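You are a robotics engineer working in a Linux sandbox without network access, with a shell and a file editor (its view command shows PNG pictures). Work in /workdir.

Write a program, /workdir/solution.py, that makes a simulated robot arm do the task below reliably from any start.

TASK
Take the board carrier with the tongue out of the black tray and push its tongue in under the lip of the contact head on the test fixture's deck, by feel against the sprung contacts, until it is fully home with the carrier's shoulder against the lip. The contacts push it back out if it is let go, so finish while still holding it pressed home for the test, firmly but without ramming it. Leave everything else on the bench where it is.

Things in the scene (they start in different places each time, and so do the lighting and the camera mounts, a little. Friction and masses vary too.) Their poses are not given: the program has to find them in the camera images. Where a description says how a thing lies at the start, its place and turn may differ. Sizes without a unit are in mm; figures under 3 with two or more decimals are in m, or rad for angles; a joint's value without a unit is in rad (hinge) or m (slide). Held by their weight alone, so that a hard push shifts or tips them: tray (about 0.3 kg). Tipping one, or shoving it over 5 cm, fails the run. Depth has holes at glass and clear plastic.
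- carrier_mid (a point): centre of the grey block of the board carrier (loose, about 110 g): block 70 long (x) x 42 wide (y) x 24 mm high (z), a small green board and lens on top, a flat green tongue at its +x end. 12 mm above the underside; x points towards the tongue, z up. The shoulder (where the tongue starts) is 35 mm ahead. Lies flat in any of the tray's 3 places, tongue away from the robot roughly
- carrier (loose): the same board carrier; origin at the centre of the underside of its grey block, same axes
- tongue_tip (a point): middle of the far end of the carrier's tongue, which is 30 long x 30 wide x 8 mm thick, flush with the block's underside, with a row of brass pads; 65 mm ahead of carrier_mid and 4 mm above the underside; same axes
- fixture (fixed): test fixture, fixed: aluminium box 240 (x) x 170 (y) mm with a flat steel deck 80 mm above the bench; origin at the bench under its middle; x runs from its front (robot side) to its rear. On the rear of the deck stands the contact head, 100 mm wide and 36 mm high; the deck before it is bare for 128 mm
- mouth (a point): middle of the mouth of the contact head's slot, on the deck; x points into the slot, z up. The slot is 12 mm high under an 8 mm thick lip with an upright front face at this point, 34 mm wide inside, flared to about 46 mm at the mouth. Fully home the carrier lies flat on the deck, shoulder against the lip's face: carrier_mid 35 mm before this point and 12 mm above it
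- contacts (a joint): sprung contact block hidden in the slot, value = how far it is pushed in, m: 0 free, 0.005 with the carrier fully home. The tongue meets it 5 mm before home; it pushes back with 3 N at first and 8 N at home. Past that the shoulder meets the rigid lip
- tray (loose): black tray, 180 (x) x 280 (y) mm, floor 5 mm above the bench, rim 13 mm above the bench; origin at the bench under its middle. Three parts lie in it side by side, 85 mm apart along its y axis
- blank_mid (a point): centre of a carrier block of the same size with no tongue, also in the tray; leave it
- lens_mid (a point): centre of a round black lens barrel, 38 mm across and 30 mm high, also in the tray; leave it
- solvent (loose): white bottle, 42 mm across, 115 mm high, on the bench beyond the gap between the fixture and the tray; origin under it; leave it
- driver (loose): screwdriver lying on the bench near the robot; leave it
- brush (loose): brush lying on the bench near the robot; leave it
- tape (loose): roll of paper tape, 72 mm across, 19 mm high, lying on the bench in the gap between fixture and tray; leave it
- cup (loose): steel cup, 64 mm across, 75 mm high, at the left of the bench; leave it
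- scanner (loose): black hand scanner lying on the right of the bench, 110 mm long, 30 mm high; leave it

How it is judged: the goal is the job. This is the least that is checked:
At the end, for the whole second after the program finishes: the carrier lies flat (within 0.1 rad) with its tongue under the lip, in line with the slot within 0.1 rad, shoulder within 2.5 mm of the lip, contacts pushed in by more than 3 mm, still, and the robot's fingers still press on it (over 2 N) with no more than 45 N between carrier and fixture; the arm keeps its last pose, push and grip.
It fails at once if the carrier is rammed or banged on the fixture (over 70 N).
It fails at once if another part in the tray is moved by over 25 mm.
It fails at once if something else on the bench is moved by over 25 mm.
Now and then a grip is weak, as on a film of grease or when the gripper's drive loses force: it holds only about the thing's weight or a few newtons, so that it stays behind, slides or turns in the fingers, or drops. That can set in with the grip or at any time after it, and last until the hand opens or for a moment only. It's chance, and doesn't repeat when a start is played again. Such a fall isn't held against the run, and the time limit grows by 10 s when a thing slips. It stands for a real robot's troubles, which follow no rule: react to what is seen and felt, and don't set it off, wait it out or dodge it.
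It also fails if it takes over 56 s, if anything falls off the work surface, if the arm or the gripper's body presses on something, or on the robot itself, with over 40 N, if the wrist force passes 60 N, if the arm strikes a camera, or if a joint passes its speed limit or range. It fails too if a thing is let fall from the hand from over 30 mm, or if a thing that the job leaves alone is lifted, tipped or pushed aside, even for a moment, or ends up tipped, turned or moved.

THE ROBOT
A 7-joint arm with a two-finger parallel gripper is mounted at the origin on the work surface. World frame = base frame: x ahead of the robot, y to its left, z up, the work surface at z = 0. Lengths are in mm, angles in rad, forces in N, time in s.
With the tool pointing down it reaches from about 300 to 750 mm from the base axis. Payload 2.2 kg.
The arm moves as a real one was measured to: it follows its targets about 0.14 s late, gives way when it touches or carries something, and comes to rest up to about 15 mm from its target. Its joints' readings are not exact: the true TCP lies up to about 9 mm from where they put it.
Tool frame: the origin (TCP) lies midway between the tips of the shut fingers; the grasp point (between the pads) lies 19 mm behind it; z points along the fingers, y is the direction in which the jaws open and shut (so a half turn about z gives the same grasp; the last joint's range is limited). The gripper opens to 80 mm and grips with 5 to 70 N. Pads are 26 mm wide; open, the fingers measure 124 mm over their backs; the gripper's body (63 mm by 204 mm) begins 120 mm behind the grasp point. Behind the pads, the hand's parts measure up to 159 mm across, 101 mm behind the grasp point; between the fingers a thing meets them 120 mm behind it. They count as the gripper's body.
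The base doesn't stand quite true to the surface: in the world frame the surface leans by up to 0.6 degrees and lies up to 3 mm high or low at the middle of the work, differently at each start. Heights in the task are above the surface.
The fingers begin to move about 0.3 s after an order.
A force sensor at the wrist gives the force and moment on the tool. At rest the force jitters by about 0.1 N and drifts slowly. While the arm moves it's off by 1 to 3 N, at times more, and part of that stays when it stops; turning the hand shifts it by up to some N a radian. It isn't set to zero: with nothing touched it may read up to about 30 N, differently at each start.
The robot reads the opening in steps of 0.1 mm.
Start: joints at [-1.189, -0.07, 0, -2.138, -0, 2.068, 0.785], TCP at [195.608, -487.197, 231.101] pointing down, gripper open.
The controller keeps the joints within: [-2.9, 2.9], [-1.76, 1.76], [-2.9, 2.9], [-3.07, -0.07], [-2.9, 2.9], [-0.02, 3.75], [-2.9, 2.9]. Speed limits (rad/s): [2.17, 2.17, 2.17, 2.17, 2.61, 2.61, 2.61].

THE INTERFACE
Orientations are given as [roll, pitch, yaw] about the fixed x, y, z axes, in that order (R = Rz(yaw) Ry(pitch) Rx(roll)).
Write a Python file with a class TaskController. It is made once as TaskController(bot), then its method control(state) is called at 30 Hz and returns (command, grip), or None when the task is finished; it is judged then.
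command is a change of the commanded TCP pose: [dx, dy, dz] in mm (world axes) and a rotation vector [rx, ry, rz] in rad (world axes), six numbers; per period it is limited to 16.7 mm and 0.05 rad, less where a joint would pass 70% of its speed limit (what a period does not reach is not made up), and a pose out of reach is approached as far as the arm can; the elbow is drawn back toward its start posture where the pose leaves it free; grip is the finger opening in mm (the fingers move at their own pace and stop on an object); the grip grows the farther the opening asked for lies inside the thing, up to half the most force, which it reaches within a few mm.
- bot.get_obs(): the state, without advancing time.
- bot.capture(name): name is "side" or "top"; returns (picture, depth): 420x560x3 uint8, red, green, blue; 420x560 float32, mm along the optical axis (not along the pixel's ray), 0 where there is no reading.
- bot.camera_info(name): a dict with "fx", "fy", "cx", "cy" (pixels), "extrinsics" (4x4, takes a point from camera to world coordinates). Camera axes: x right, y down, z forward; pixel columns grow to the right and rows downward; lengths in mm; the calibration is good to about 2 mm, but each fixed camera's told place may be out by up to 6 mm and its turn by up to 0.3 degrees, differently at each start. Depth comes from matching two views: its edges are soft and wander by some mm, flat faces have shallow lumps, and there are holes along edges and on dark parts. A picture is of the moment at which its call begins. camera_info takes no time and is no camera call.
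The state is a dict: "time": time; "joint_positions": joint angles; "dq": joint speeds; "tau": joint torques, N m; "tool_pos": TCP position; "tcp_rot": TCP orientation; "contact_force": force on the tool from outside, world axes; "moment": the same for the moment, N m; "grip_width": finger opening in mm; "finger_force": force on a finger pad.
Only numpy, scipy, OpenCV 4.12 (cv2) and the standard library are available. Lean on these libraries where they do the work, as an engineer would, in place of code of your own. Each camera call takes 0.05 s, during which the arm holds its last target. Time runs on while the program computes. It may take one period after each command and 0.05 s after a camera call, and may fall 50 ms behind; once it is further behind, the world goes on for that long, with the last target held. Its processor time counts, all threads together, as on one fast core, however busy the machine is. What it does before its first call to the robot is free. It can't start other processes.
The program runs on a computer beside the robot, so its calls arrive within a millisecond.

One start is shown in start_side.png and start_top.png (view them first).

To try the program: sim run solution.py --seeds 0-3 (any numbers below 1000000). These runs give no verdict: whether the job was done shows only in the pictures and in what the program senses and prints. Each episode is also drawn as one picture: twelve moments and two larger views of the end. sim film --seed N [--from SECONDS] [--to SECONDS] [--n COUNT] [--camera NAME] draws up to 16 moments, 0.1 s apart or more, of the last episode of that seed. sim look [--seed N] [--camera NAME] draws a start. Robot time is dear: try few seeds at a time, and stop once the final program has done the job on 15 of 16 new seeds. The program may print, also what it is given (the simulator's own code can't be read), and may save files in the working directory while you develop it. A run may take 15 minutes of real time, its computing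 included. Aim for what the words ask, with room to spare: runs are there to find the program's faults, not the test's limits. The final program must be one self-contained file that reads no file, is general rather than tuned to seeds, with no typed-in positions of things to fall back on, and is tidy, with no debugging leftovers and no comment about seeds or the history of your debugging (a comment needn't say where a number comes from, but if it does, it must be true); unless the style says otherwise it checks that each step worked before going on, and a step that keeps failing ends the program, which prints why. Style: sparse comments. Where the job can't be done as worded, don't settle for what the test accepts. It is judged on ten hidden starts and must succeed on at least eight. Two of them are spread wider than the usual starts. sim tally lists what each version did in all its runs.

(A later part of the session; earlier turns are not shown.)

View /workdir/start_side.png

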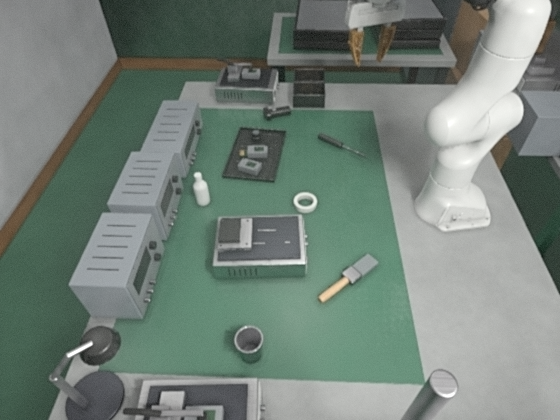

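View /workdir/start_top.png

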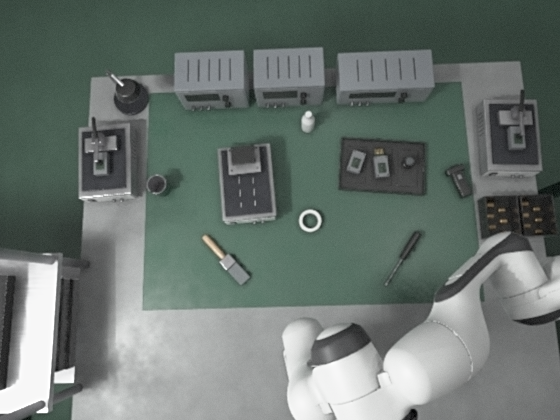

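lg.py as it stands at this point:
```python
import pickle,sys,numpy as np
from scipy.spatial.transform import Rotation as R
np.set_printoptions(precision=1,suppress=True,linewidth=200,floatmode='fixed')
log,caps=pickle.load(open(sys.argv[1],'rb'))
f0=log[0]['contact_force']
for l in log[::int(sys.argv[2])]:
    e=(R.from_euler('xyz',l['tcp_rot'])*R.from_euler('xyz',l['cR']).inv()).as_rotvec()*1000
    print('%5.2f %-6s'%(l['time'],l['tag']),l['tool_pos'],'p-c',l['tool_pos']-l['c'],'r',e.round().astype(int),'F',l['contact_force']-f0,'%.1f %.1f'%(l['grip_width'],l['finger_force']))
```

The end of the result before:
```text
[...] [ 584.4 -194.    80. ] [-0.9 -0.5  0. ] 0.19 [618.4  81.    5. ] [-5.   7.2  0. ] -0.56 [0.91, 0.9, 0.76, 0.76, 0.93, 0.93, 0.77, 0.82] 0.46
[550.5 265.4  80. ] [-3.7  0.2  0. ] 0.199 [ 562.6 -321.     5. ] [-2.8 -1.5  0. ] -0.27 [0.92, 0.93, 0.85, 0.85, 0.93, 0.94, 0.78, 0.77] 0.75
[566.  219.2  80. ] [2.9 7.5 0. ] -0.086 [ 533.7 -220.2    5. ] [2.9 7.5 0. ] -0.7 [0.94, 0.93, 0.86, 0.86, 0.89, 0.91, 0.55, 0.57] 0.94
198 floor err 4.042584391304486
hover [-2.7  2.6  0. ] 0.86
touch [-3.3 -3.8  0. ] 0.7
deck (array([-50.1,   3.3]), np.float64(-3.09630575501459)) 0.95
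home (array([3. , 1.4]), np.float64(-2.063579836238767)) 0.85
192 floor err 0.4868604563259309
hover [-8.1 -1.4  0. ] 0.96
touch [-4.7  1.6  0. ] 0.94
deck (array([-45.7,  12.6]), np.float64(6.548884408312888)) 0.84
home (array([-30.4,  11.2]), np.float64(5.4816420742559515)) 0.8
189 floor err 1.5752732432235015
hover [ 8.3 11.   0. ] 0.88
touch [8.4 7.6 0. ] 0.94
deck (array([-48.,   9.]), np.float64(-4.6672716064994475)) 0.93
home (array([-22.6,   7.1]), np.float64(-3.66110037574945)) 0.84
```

```bash
cd /workdir; cat > wrap.txt <<'E'

import pickle as _pk, os as _os
np.set_printoptions(precision=1,suppress=True,linewidth=200)
_TC=TaskController
class _Bot:
    def __init__(s,b):s.b=b;s.shots=[]
    def get_obs(s):return s.b.get_obs()
    def camera_info(s,n):return s.b.camera_info(n)
    def capture(s,n):
        r=s.b.capture(n);s.shots.append((n,r));return r
_of=View.fit;_sc=[0]
def _fit(*a,**k):
    r=_of(*a,**k);_sc[0]=r[1];return r
View.fit=_fit
class TaskController(_TC):
    def __init__(s,bot):
        super().__init__(_Bot(bot));s.log=[];s.looks=[]
    def tag(s):
        g=s.job;t=[]
        while g is not None:t.append(g.gi_code.co_name);g=g.gi_yieldfrom
        return '.'.join(t[1:])
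    def rec(s,kind,n,r,**k):
        s.looks.append(dict(kind=kind,st=s.st,shots=s.bot.shots[n:],r=r,**k))
    def survey(s):
        n=len(s.bot.shots)
        try:r=super().survey()
        finally:s.rec('survey',n,None)
        print('  t=%.1f fixture'%s.st['time'],s.fixture.pos,round(s.fixture.yaw,2),'carrier',r.pos,round(r.yaw,2));return r
    def hand_offset(s,h):
        n=len(s.bot.shots);r=super().hand_offset(h);s.rec('hand',n,r,h=h);print('  t=%.1f hand'%s.st['time'],r,'%.2f'%_sc[0]);return r
    def look_at_deck(s):
        n=len(s.bot.shots);r=super().look_at_deck();s.rec('deck',n,r,deck_z=s.deck_z,tip_gap=s.tip_gap)
        print('  t=%.1f deck'%s.st['time'],r[0],'ahead %.1f score %.2f'%(r[1],_sc[0]),'home@',s.arm.pos@s.slot[:,:2]-r[0],'arm',s.arm.pos@s.slot[:,:2]);return r
    def set_down(s):
        z=s.deck_z
        try:yield from super().set_down()
        finally:print('  t=%.1f sag %.1f gap %.1f'%(s.st['time'],s.deck_z-z,s.tip_gap))
    def control(s,st):
        s.st=st;r=super().control(st);a=s.arm
        s.log.append(dict(st,goal=a.goal.copy(),c=a.sent_pos.copy(),tilt=(a.rot*a.down(a.yaw).inv()).as_rotvec(),load=a.load(1),tag=s.tag()))
        if r is None:
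            key='%d'%(s.bot.camera_info('top')['extrinsics'][0,3]*100)
            print('  END',key,'t=%.1f F'%st['time'],a.load(6)[0]@s.slot,'tilt',s.log[-1]['tilt']*1000,'w',a.opening,'sq %.0f'%a.squeeze)
            _pk.dump(dict(log=s.log,looks=s.looks,slot=s.slot,info={n:s.bot.camera_info(n) for n in('top','side')}),open('/workdir/data/run%s.pkl'%key,'wb'))
        return r
E
cat > go.sh <<'E'
cat solution.py wrap.txt $2 > dev.py; sim run dev.py --seeds $1
E
cat > lg.py <<'E'
import pickle,sys,numpy as np
np.set_printoptions(precision=1,suppress=True,linewidth=220,floatmode='fixed')
d=pickle.load(open('data/run%s.pkl'%sys.argv[1],'rb'));R=d['slot'];a,b,k=map(float,sys.argv[2:5])
for l in [l for l in d['log'] if a<=l['time']<=b][::int(k)]:
    print('%5.2f %-26s'%(l['time'],l['tag'][-26:]),l['tool_pos']@R,'e',(l['tool_pos']-l['goal'])@R,'c',(l['c']-l['tool_pos'])@R,(l['tilt']@R*1000).round().astype(int),'F',l['load'][0]@R,'%.1f %.0f'%(l['grip_width'],l['finger_force']))
E
sh go.sh 0-3
```

```text
seed 0: ran (23.62 s, 0.79 s of it while the program computed)
  peaks (forces smoothed over 0.04 s; joint_speed as a share of its limit): {'wrist_N': 17.35, 'joint_speed': 0.32}
  printed:
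      t=0.0 fixture [574.1 212.1  80. ] -0.35 carrier [ 558.  -267.4    5. ] 0.08
      t=4.1 hand [-3.6 10.4  0. ] 0.80
      t=15.7 sag -0.2 gap 3.7
      t=15.7 deck [-57.8   2.1] ahead -3.1 score 0.97 home@ [458.2 392.1] arm [400.4 394.2]
      t=16.6 deck [-46.4  -1.1] ahead -2.8 score 0.94 home@ [458.1 392.6] arm [411.7 391.5]
      t=21.9 deck [ 2.9 -0.4] ahead -2.6 score 0.88 home@ [459.  392.2] arm [461.9 391.8]
    Done: the carrier is held pressed home
      END 19859 t=22.3 F [-16.1   5.    4.2] tilt [4.8 8.5 2. ] w 39.895 sq 35
seed 1: ran (23.99 s, 0.62 s of it while the program computed)
  peaks (forces smoothed over 0.04 s; joint_speed as a share of its limit): {'wrist_N': 17.19, 'joint_speed': 0.5}
  printed:
      t=0.0 fixture [ 548.8 -231.9   80. ] 0.31 carrier [464.7 348.7   5. ] -0.26
      t=5.1 hand [-4.4  2.2  0. ] 0.94
      t=16.3 sag 2.3 gap 3.9
      t=16.3 deck [-50.9  12.3] ahead 3.6 score 0.86 home@ [ 433.5 -401.6] arm [ 382.6 -389.3]
      t=17.1 deck [-46.4   2.8] ahead 2.8 score 0.88 home@ [ 432.9 -404.4] arm [ 386.5 -401.5]
      t=22.3 deck [-3.2 -0.2] ahead -0.7 score 0.81 home@ [ 437.3 -402. ] arm [ 434.1 -402.2]
    Done: the carrier is held pressed home
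      END 19291 t=22.7 F [-16.2  -4.6   4.4] tilt [-3.9  8.6 -2.3] w 39.895 sq 35
seed 2: ran (23.23 s, 0.87 s of it while the program computed)
  peaks (forces smoothed over 0.04 s; joint_speed as a share of its limit): {'wrist_N': 19.38, 'joint_speed': 0.29}
  printed:
      t=0.0 fixture [554.9 218.   80. ] -0.29 carrier [ 560.2 -233.5    5. ] -0.19
      t=4.3 hand [ 8.7 12.5  0. ] 0.84
      t=14.8 sag 0.6 gap 3.2
      t=14.8 deck [-50.4   6. ] ahead -3.6 score 0.94 home@ [452.9 361.2] arm [402.4 367.2]
      t=15.5 deck [-47.2   1. ] ahead -2.1 score 0.93 home@ [454.1 361.3] arm [406.8 362.3]
      t=21.5 deck [ 1.4 -0.6] ahead -5.0 score 0.89 home@ [455.8 360.3] arm [457.3 359.7]
    Done: the carrier is held pressed home
      END 18969 t=21.9 F [-17.7   3.2   6.6] tilt [3.4 9.3 2.3] w 39.895 sq 35
seed 3: ran (22.97 s, 0.57 s of it while the program computed)
  peaks (forces smoothed over 0.04 s; joint_speed as a share of its limit): {'wrist_N': 20.8, 'joint_speed': 0.41}
  printed:
      t=0.0 fixture [ 533.6 -235.3   80. ] 0.06 carrier [488.5 202.8   5. ] -0.37
      t=4.9 hand [-1.   3.3  0. ] 0.82
      t=15.4 sag -0.5 gap 4.6
      t=15.4 deck [-50.8   3.4] ahead 2.4 score 0.82 home@ [ 501.  -269.8] arm [ 450.2 -266.4]
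      t=16.3 deck [-46.2   3.1] ahead 2.4 score 0.84 home@ [ 500.8 -271.9] arm [ 454.6 -268.8]
      t=21.3 deck [-0.4  5.2] ahead -1.7 score 0.83 home@ [ 504.5 -276.3] arm [ 504.1 -271.1]
    Done: the carrier is held pressed home
      END 19080 t=21.6 F [-17.3  -0.7  10.8] tilt [ 1.   8.8 -0.9] w 39.895 sq 35
seed 0 drawn, picture: /workdir/pics/film_17_0.png
seed 1 drawn, picture: /workdir/pics/film_17_1.png
seed 2 drawn, picture: /workdir/pics/film_17_2.png
seed 3 drawn, picture: /workdir/pics/film_17_3.png
4 run
```

```bash
cd /workdir; python3 lg.py 19080 3 23 5
```

View /workdir/pics/film_17_3.png

```text
 3.01 pick.move                  [464.6 118.7 177.9] e [-31.1 -47.0  29.6] c [ 31.1  47.0 -29.6] [-25 -21 -33] F [-1.6  1.0  0.5] 60.0 0
 3.17 pick.move                  [486.2 156.7 156.3] e [-13.3 -16.7  59.8] c [ 13.3  16.7 -59.8] [-20 -25  -2] F [-0.8  3.2  0.9] 60.0 0
 3.34 pick.move                  [495.6 169.0 108.4] e [-4.0 -4.6 46.9] c [  4.0   4.6 -46.9] [ -9 -17   7] F [-1.4  0.2 -1.0] 60.0 0
 3.51 pick.move                  [495.9 170.4  63.6] e [-3.8 -3.3  7.4] c [ 4.1  3.6 -7.2] [10  7  6] F [-1.3  0.6 -1.5] 60.0 0
 3.67 pick.settle.wait           [494.0 170.9  47.8] e [-5.6 -2.7 -8.4] c [ 8.6  4.5 11.8] [15 20  5] F [-1.7 -0.1 -1.8] 60.0 0
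 3.84 pick.settle.until          [498.8 176.0  50.7] e [-0.9  2.3 -5.4] c [ 5.5 -0.5 12.4] [12  9  5] F [-1.2  0.5 -0.3] 60.0 0
 4.01 pick.settle.until          [502.7 178.8  54.0] e [ 3.1  5.2 -2.1] c [ 0.6 -5.7 10.7] [ 7 -2  5] F [-0.9  0.5 -0.1] 60.0 0
 4.17 pick.settle.until          [504.6 176.5  55.8] e [ 4.9  2.9 -0.3] c [-3.3 -5.3  9.4] [-1 -8  4] F [-1.0  0.6 -0.3] 60.0 0
 4.34 pick.settle.until          [505.7 173.3  56.5] e [ 6.1 -0.3  0.4] c [-7.4 -2.6  8.5] [ -7 -10   1] F [-1.5 -0.0 -0.5] 60.0 0
 4.51 pick.settle.until          [505.3 171.9  56.5] e [ 5.6 -1.7  0.3] c [-9.9 -0.4  8.4] [-11  -9  -2] F [-1.5  0.3 -0.2] 60.0 0
 4.67 pick.settle.until          [503.9 173.2  56.4] e [ 4.2 -0.4  0.3] c [-10.9  -1.2   8.3] [ -9  -5 -10] F [-1.3  0.6 -0.4] 60.0 0
 4.84 pick.settle.until          [501.8 174.3  56.3] e [2.1 0.6 0.1] c [-10.3  -2.4   8.4] [ -6  -2 -13] F [-1.3  0.9 -0.5] 60.0 0
 5.11 pick.settle.wait           [499.6 173.3  56.5] e [-1.7 -1.3  0.3] c [-6.9 -0.6  8.1] [-5  1 -7] F [-1.2 -0.0 -0.5] 60.0 0
 5.28 pick.settle.wait           [499.6 173.2  56.5] e [-1.7 -1.4  0.3] c [-6.5 -0.1  7.8] [-4  2 -4] F [-1.0  0.5 -0.6] 60.0 0
 5.44 pick.settle.until          [499.3 173.2  56.1] e [-2.0 -1.4 -0.0] c [-5.3  0.6  8.2] [-4  3 -2] F [-1.0  0.4 -0.3] 60.0 0
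 5.61 pick.settle.until          [499.1 173.3  55.9] e [-2.2 -1.2 -0.2] c [-4.0  1.0  8.5] [-3  4  0] F [-0.9  0.4 -0.4] 60.0 0
 5.78 pick.settle.until          [499.0 173.5  56.0] e [-2.3 -1.1 -0.2] c [-2.8  1.5  8.5] [-3  4  0] F [-0.7  0.3 -0.5] 60.0 0
 5.94 pick.settle.until          [499.2 173.5  56.1] e [-2.1 -1.0  0.0] c [-1.9  1.9  8.4] [-3  3  0] F [-0.9  0.5 -0.5] 60.0 0
 6.11 pick.settle.until          [499.8 173.8  56.2] e [-1.5 -0.8  0.1] c [-1.6  2.2  8.3] [-2  2  0] F [-1.0  0.6 -0.2] 60.0 0
 6.28 pick.touch_down            [500.4 173.9  56.1] e [-0.9 -0.7  4.2] c [-1.6  2.4  4.1] [-1  0  0] F [-0.0  0.0 -0.0] 60.0 0
 6.44 pick.touch_down            [501.3 173.9  56.1] e [ 0.0 -0.7  9.6] c [-2.4  2.7 -1.2] [-2 -3  0] F [-0.1 -0.0  0.1] 60.0 0
 6.61 pick.touch_down            [501.5 173.8  55.3] e [ 0.2 -0.8 14.1] c [-2.7  3.2 -5.8] [-2 -5  0] F [0.1 0.2 0.6] 60.0 0
 6.78 pick.touch_down            [500.5 173.7  51.9] e [-0.8 -0.8 16.1] c [-1.5  3.6 -7.8] [-1 -5  0] F [0.0 0.1 0.3] 60.0 0
 6.94 pick.touch_down            [500.1 173.9  46.5] e [-1.2 -0.6 16.0] c [-0.6  3.8 -7.6] [ 0 -2  0] F [-0.3 -0.1  0.0] 60.0 0
 7.11 pick.touch_down            [499.9 174.0  40.4] e [-1.4 -0.6 15.2] c [ 0.4  4.0 -6.9] [ 0 -1  0] F [ 0.1 -0.2 -0.1] 60.0 0
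 7.28 pick.touch_down            [499.9 174.1  34.8] e [-1.4 -0.5 14.9] c [ 1.1  4.2 -6.6] [0 0 0] F [-0.3 -0.2 -0.1] 60.0 0
 7.44 pick.touch_down            [500.0 174.2  29.5] e [-1.3 -0.3 14.9] c [ 1.6  4.3 -6.6] [1 0 0] F [-0.5 -0.2 -0.1] 60.0 0
 7.61 pick.touch_down            [500.1 174.3  24.2] e [-1.2 -0.2 15.0] c [ 2.2  4.3 -6.7] [1 0 0] F [-0.3 -0.2  0.2] 60.0 0
 7.78 pick.touch_down            [500.1 174.3  18.8] e [-1.2 -0.2 15.0] c [ 2.8  4.4 -6.6] [1 0 0] F [-0.5 -0.5 -0.2] 60.0 0
 7.94 pick.touch_down            [500.0 174.3  13.5] e [-1.3 -0.3 15.0] c [ 3.5  4.6 -6.6] [1 0 0] F [-0.3 -0.0  0.3] 60.0 0
 8.11 pick.touch_down            [499.9 174.2   8.2] e [-1.4 -0.3 15.0] c [ 4.2  4.8 -6.6] [1 0 0] F [-0.2 -0.4  0.5] 60.0 0
 8.28 pick.touch_down.wait       [500.1 174.3   3.9] e [-1.2 -0.3 15.0] c [ 4.7  4.9 -6.7] [ 1 -1  0] F [-4.6 -1.4  9.8] 60.0 5
 8.44 pick.touch_down.wait       [500.4 174.4   4.1] e [-0.9 -0.1 15.2] c [ 4.9  4.9 -6.9] [ 1 -1  1] F [-3.5 -1.4  7.8] 60.0 4
 8.61 pick.grip.rise.wait        [502.0 175.1   5.4] e [ 0.7  0.5 -2.7] c [3.5 4.2 7.5] [ 2 -2  0] F [-0.1 -0.2 -0.2] 60.0 0
 8.78 pick.grip.until            [505.6 176.2   7.8] e [ 4.3  1.6 -0.3] c [-0.3  3.0  5.3] [ 4 -7  0] F [-0.2  0.2 -0.1] 60.0 0
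 8.94 pick.grip.until            [505.7 176.1   8.4] e [4.4 1.6 0.3] c [-0.4  3.0  4.7] [ 3 -5 -1] F [-0.1 -0.0 -0.1] 60.0 0
 9.11 pick.grip.until            [505.4 176.1   8.7] e [4.1 1.6 0.5] c [-0.1  3.0  4.4] [ 1 -2  0] F [-0.1  0.1 -0.2] 50.8 0
 9.28 pick.grip.wait             [505.1 175.8   8.7] e [3.9 1.2 0.6] c [0.2 3.4 4.4] [ 0 -1  0] F [-0.3 -0.2 -0.7] 39.9 35
 9.44 carry.move                 [505.1 175.8   8.7] e [-0.0  0.0 -0.1] c [0.2 3.4 4.5] [0 0 0] F [-0.4 -0.1 -0.5] 39.9 35
 9.61 carry.move                 [505.1 175.8   8.7] e [-0.0 -0.0 -3.4] c [0.2 3.4 7.7] [0 0 0] F [-0.4 -0.1 -0.8] 39.9 35
 9.78 carry.move                 [505.1 175.9   9.5] e [ -0.0   0.1 -18.1] c [ 0.2  3.3 22.5] [-1  4  0] F [-0.5 -0.1 -1.4] 39.9 35
 9.94 carry.move                 [506.7 176.4  17.6] e [  1.6   0.6 -31.3] c [-1.4  2.8 35.7] [-3  9  0] F [-0.3 -0.5 -1.6] 39.9 35
10.11 carry.move                 [509.1 176.8  37.8] e [  4.0   1.0 -24.0] c [-3.8  2.4 28.4] [-4  9  0] F [-0.1  0.3 -1.2] 39.9 35
10.28 carry.move                 [510.0 177.0  56.0] e [ 4.8  1.2 -7.7] c [-6.0  1.8 13.6] [-4  4 -1] F [ 0.1 -0.6 -0.3] 39.9 35
10.44 carry.move                 [510.2 177.5  62.5] e [ 5.1  2.1 -1.2] c [-8.8  0.1  8.2] [-2  2 -1] F [-0.8 -0.0 -1.1] 39.9 35
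10.61 carry.move                 [509.4 176.7  62.1] e [ 5.7 12.2 -1.6] c [-11.4 -10.5   9.1] [ -2   4 -10] F [-0.1  0.2 -1.3] 39.9 35
10.78 carry.move                 [506.2 166.4  60.4] e [ 7.2 39.3 -3.4] c [-12.8 -37.7  10.9] [ -5  10 -34] F [-0.4  1.7 -2.1] 39.9 35
10.94 carry.move                 [501.8 133.4  59.7] e [ 8.7 54.0 -4.1] c [-14.4 -52.4  11.6] [ -9  18 -44] F [-0.4  1.3 -1.4] 39.9 35
11.11 carry.move                 [497.2  81.4  60.7] e [10.0 48.9 -7.2] c [-15.7 -47.3  14.7] [-10  21 -49] F [-0.5  0.0 -1.3] 39.9 35
11.28 carry.move                 [491.1  29.3  65.3] e [  9.2  38.9 -21.8] c [-14.8 -37.3  29.3] [-10  21 -53] F [-0.6 -0.3 -2.6] 39.9 35
11.44 carry.move                 [485.9 -13.2  81.3] e [  9.0  36.4 -31.7] c [-14.7 -34.7  39.1] [ -6  19 -56] F [-1.2  0.2 -1.8] 39.9 35
11.61 carry.move                 [479.5 -50.1 107.4] e [  8.1  43.2 -19.6] c [-13.8 -41.6  27.1] [  2  16 -58] F [ 0.0  0.3 -1.2] 39.9 35
11.78 carry.move                 [471.7 -90.5 126.4] e [ 6.2 50.5 -2.3] c [-11.9 -48.9   9.8] [ 11   7 -59] F [-1.1 -0.2 -0.4] 39.9 35
11.94 carry.move                 [ 461.7 -136.5  130.5] e [ 2.3 52.6  1.8] c [ -8.0 -51.0   5.7] [ 15   0 -52] F [ 0.4  0.5 -1.5] 39.9 35
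12.11 carry.move                 [ 450.7 -183.2  133.2] e [-2.9 52.0  4.5] c [ -2.8 -50.4   3.0] [ 14  -5 -26] F [-0.8 -0.4 -0.5] 39.9 35
12.28 carry.move                 [ 442.5 -228.4  135.5] e [-7.8 33.8  6.7] c [  2.1 -32.1   0.8] [ 7 -6 -8] F [-1.7 -0.9 -0.0] 39.9 35
12.44 carry.move                 [ 438.0 -258.4  134.8] e [-11.8   7.8   6.0] c [ 6.9 -6.3  0.8] [-1 -1 -3] F [-1.0 -1.6 -1.4] 39.9 35
12.61 carry.move                 [ 439.0 -265.4  132.4] e [-10.7   0.9   3.8] c [9.8 0.4 0.7] [-4  5 -1] F [-0.9 -0.8 -1.4] 39.9 35
12.78 carry.move                 [ 443.7 -262.1  130.1] e [-6.1  4.2  4.3] c [ 8.9 -4.2 -0.9] [-2  7  4] F [-0.8 -0.0 -1.0] 39.9 35
12.94 carry.move                 [ 446.5 -261.1  127.0] e [-3.2  5.2  9.0] c [ 8.1 -7.8 -5.9] [2 9 4] F [-0.2  0.1 -0.9] 39.9 35
13.11 carry.move                 [ 447.8 -263.8  120.5] e [-2.0  2.5  6.4] c [ 8.0 -7.0 -3.5] [3 8 2] F [-1.1 -0.4 -1.0] 39.9 35
13.28 carry.settle.wait          [ 448.4 -266.5  114.3] e [-1.4 -0.2  0.5] c [ 8.3 -4.6  2.1] [2 7 0] F [-1.1 -1.0 -1.5] 39.9 35
13.44 carry.settle.wait          [ 449.4 -267.3  112.7] e [-0.3 -0.9 -1.1] c [ 7.6 -3.5  4.1] [1 5 0] F [-0.8 -0.2 -1.3] 39.9 35
13.61 t_down.set_down.touch_down [ 450.7 -267.1  113.0] e [ 0.9 -0.8  1.4] c [ 6.1 -3.2  1.8] [0 2 1] F [-0.1  0.1 -0.3] 39.9 35
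13.78 t_down.set_down.touch_down [ 451.6 -267.2  112.9] e [ 1.8 -0.9  5.0] c [ 4.5 -2.7 -1.8] [0 0 1] F [-0.3 -0.1  0.6] 39.9 35
13.94 t_down.set_down.touch_down [ 452.1 -267.6  111.0] e [ 2.4 -1.3  6.8] c [ 2.9 -1.7 -3.6] [ 0 -1  1] F [-0.4  0.2  0.4] 39.9 35
14.11 t_down.set_down.touch_down [ 452.3 -268.0  107.5] e [ 2.5 -1.7  7.0] c [ 1.4 -0.6 -3.7] [0 0 1] F [-0.5  0.3  0.1] 39.9 35
14.28 t_down.set_down.touch_down [ 452.2 -268.0  103.6] e [ 2.4 -1.7  6.7] c [ 0.3  0.3 -3.5] [0 1 1] F [-0.1  0.1 -0.1] 39.9 35
14.44 t_down.set_down.touch_down [ 451.2 -267.3   99.7] e [ 1.5 -1.0  6.5] c [ 0.3  0.2 -3.3] [0 1 1] F [-0.1 -0.1  0.0] 39.9 35
14.61 t_down.set_down.touch_down [ 450.2 -266.6   96.1] e [ 0.4 -0.3  6.6] c [ 0.9 -0.2 -3.4] [0 0 0] F [-0.4 -0.1  0.1] 39.9 35
14.78 t_down.set_down.touch_down [ 449.6 -266.2   92.7] e [-0.1  0.2  6.8] c [ 1.5 -0.7 -3.6] [0 0 0] F [-0.3  0.0  0.2] 39.9 35
14.94 t_down.set_down.touch_down [ 449.5 -266.1   89.2] e [-0.3  0.2  7.0] c [ 1.7 -0.9 -3.8] [0 0 0] F [-0.4  0.1  0.2] 39.9 35
15.11 t_down.set_down.touch_down [ 449.6 -266.2   85.5] e [-0.2  0.1  7.0] c [ 1.7 -0.9 -3.8] [0 0 0] F [ 0.1 -0.0  0.5] 39.9 35
15.28 n.set_down.touch_down.wait [ 450.1 -266.4   83.3] e [ 0.3 -0.1  6.2] c [ 1.2 -0.7 -3.0] [ 0 -1  0] F [-1.0  0.3  3.1] 39.9 35
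15.60 seat.insert.slide_to       [ 450.2 -266.5   83.3] e [-2.8  2.1  6.0] c [ 4.2 -2.7 -2.7] [ 0 -3 -1] F [-1.0  0.6  4.5] 39.9 35
15.77 seat.insert.slide_to       [ 450.4 -266.6   83.3] e [-4.6  3.3  5.4] c [ 5.8 -4.0 -2.2] [ 1 -3 -1] F [-0.5  0.3  3.5] 39.9 35
15.93 seat.insert.slide_to       [ 450.5 -266.6   83.3] e [-4.5  3.2  5.2] c [ 7.8 -5.3 -2.0] [ 1 -4 -1] F [-0.6  0.1  2.7] 39.9 35
16.10 seat.insert.slide_to       [ 451.9 -267.3   83.4] e [-3.1  2.5  5.4] c [ 8.3 -6.1 -2.1] [ 1 -5 -1] F [-0.9  0.2  2.0] 39.9 35
16.27 seat.insert.slide_to       [ 454.6 -268.8   83.4] e [-2.4  1.3  5.3] c [ 8.4 -5.7 -2.1] [ 0 -6 -1] F [-0.8  0.4  3.3] 39.9 35
16.59 seat.insert.slide_to       [ 458.9 -270.7   83.5] e [-4.0  0.2  5.4] c [ 8.7 -4.3 -2.2] [-2 -9  0] F [-1.1  0.3  2.1] 39.9 35
16.76 seat.insert.push           [ 463.0 -271.1   83.5] e [-0.6 -0.2  5.2] c [ 4.8 -3.7 -2.0] [-1 -7  4] F [-0.9 -0.2  3.1] 39.9 35
16.93 seat.insert.push           [ 464.5 -271.3   83.5] e [-2.4 -0.4  5.2] c [ 6.6 -3.3 -1.9] [ 1 -4  5] F [-1.2  0.4  2.8] 39.9 35
17.09 seat.insert.push           [ 467.2 -271.1   83.6] e [-3.0 -0.3  5.1] c [ 7.2 -3.3 -1.9] [ 2 -3  7] F [-0.7  0.2  3.0] 39.9 35
17.26 seat.insert.push           [ 470.7 -270.8   83.7] e [-2.9  0.0  5.1] c [ 7.0 -3.5 -1.9] [ 3 -3 10] F [-0.7 -0.2  2.2] 39.9 35
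17.43 seat.insert.push           [ 474.3 -270.5   83.7] e [-2.6  0.3  5.1] c [ 6.8 -3.9 -1.9] [ 3 -2  7] F [-1.3 -0.2  2.6] 39.9 35
17.59 seat.insert.push           [ 477.9 -270.2   83.8] e [-2.3  0.6  5.2] c [ 6.5 -4.5 -1.9] [ 4 -2  3] F [-0.8  0.1  2.6] 39.9 35
17.76 seat.insert.push           [ 481.4 -270.1   83.8] e [-2.2  0.8  5.1] c [ 6.3 -5.0 -1.9] [ 4 -2 -1] F [-0.4 -0.1  2.9] 39.9 35
17.93 seat.insert.push           [ 484.9 -269.9   83.9] e [-2.0  0.9  5.0] c [ 6.1 -5.6 -1.8] [ 4 -2 -2] F [-0.6  0.2  2.8] 39.9 35
18.09 seat.insert.push           [ 488.3 -270.1   84.0] e [-1.9  0.8  5.0] c [ 6.0 -5.9 -1.8] [ 4 -2 -2] F [-1.1  0.2  2.8] 39.9 35
18.26 seat.insert.push           [ 491.7 -270.4   84.0] e [-1.9  0.5  4.9] c [ 6.0 -5.9 -1.7] [ 2 -1 -1] F [-0.4  0.0  2.7] 39.9 35
18.43 seat.insert.push           [ 495.0 -270.7   84.0] e [-1.9  0.2  4.8] c [ 6.0 -5.7 -1.6] [ 1  0 -1] F [-0.9 -0.1  2.5] 39.9 35
18.59 seat.insert.push           [ 498.3 -270.9   84.1] e [-1.9 -0.1  4.8] c [ 6.1 -5.5 -1.6] [0 0 0] F [-0.7  0.1  2.8] 39.9 35
18.76 seat.insert.push           [ 498.4 -271.0   84.1] e [-5.1 -0.2  4.6] c [ 9.3 -5.3 -1.4] [2 7 0] F [-3.3  0.4  3.4] 39.9 35
18.93 seat.insert.push           [ 498.6 -271.1   84.2] e [-8.3 -0.2  4.3] c [12.4 -5.1 -1.1] [ 2 10  0] F [-4.1  0.3  3.6] 39.9 35
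19.09 seat.insert.push           [ 499.6 -271.1   84.2] e [-10.6  -0.2   3.9] c [14.8 -5.0 -0.7] [ 2 10  1] F [-5.1  0.0  3.6] 39.9 35
19.26 seat.insert.push           [ 500.6 -271.1   84.3] e [-13.0  -0.3   3.4] c [17.2 -4.9 -0.2] [ 2 10  0] F [-6.1 -0.1  4.1] 39.9 35
19.43 seat.insert.push           [ 501.5 -271.1   84.3] e [-15.4  -0.2   3.9] c [19.6 -4.7 -0.7] [1 9 0] F [-7.2 -0.2  4.5] 39.9 35
19.59 seat.insert.push           [ 502.3 -271.1   84.3] e [-17.9  -0.3   4.1] c [22.0 -4.4 -0.9] [1 9 0] F [-7.9 -0.3  4.8] 39.9 35
19.76 seat.insert.push           [ 503.3 -271.1   84.3] e [-20.3  -0.3   4.9] c [24.5 -4.0 -1.7] [1 9 0] F [-8.7 -0.2  5.5] 39.9 35
19.93 seat.insert.push           [ 503.7 -271.1   84.3] e [-23.0  -0.3   5.2] c [27.2 -3.6 -2.0] [ 1 10  0] F [-10.2   0.1   6.4] 39.9 35
20.09 seat.insert.push           [ 503.8 -271.1   84.3] e [-25.5  -0.3   6.0] c [29.7 -3.1 -2.8] [ 1 10 -1] F [-11.4   0.2   7.3] 39.9 35
20.26 seat.insert.push           [ 503.8 -271.1   84.3] e [-27.6  -0.3   6.8] c [31.8 -2.5 -3.6] [ 1 10 -1] F [-12.2  -0.2   7.7] 39.9 35
20.43 seat.insert.push           [ 503.8 -271.1   84.3] e [-29.5  -0.2   7.1] c [33.7 -1.8 -3.8] [ 1 10 -1] F [-12.7  -0.4   7.7] 39.9 35
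20.59 seat.insert.push           [ 503.9 -271.1   84.3] e [-31.3  -0.2   7.3] c [35.4 -1.1 -4.1] [ 1 10 -1] F [-13.0  -0.8   8.1] 39.9 35
20.76 seat.insert.push           [ 503.9 -271.1   84.3] e [-32.8  -0.2   7.5] c [37.0 -0.4 -4.3] [ 1 10 -1] F [-13.5  -1.1   8.0] 39.9 35
20.93 seat.insert.push           [ 503.9 -271.1   84.3] e [-34.0  -0.2   8.3] c [38.1  0.5 -5.1] [ 2 10 -1] F [-14.3  -1.0   8.6] 39.9 35
21.09 seat.insert.push           [ 504.0 -271.1   84.3] e [-34.7  -0.2   9.2] c [38.9  1.3 -5.9] [ 2 10 -1] F [-15.6  -1.1   9.2] 39.9 35
21.26 seat.insert.push           [ 504.1 -271.1   84.3] e [-35.1  -0.2   9.4] c [39.2  2.2 -6.2] [ 2  9 -1] F [-16.5  -0.9   9.7] 39.9 35
21.52 t.insert.confirm_home.wait [ 504.2 -271.1   84.3] e [-35.1  -0.3   9.5] c [39.2  2.4 -6.3] [ 2  9 -1] F [-17.2  -0.8  10.4] 39.9 35
```

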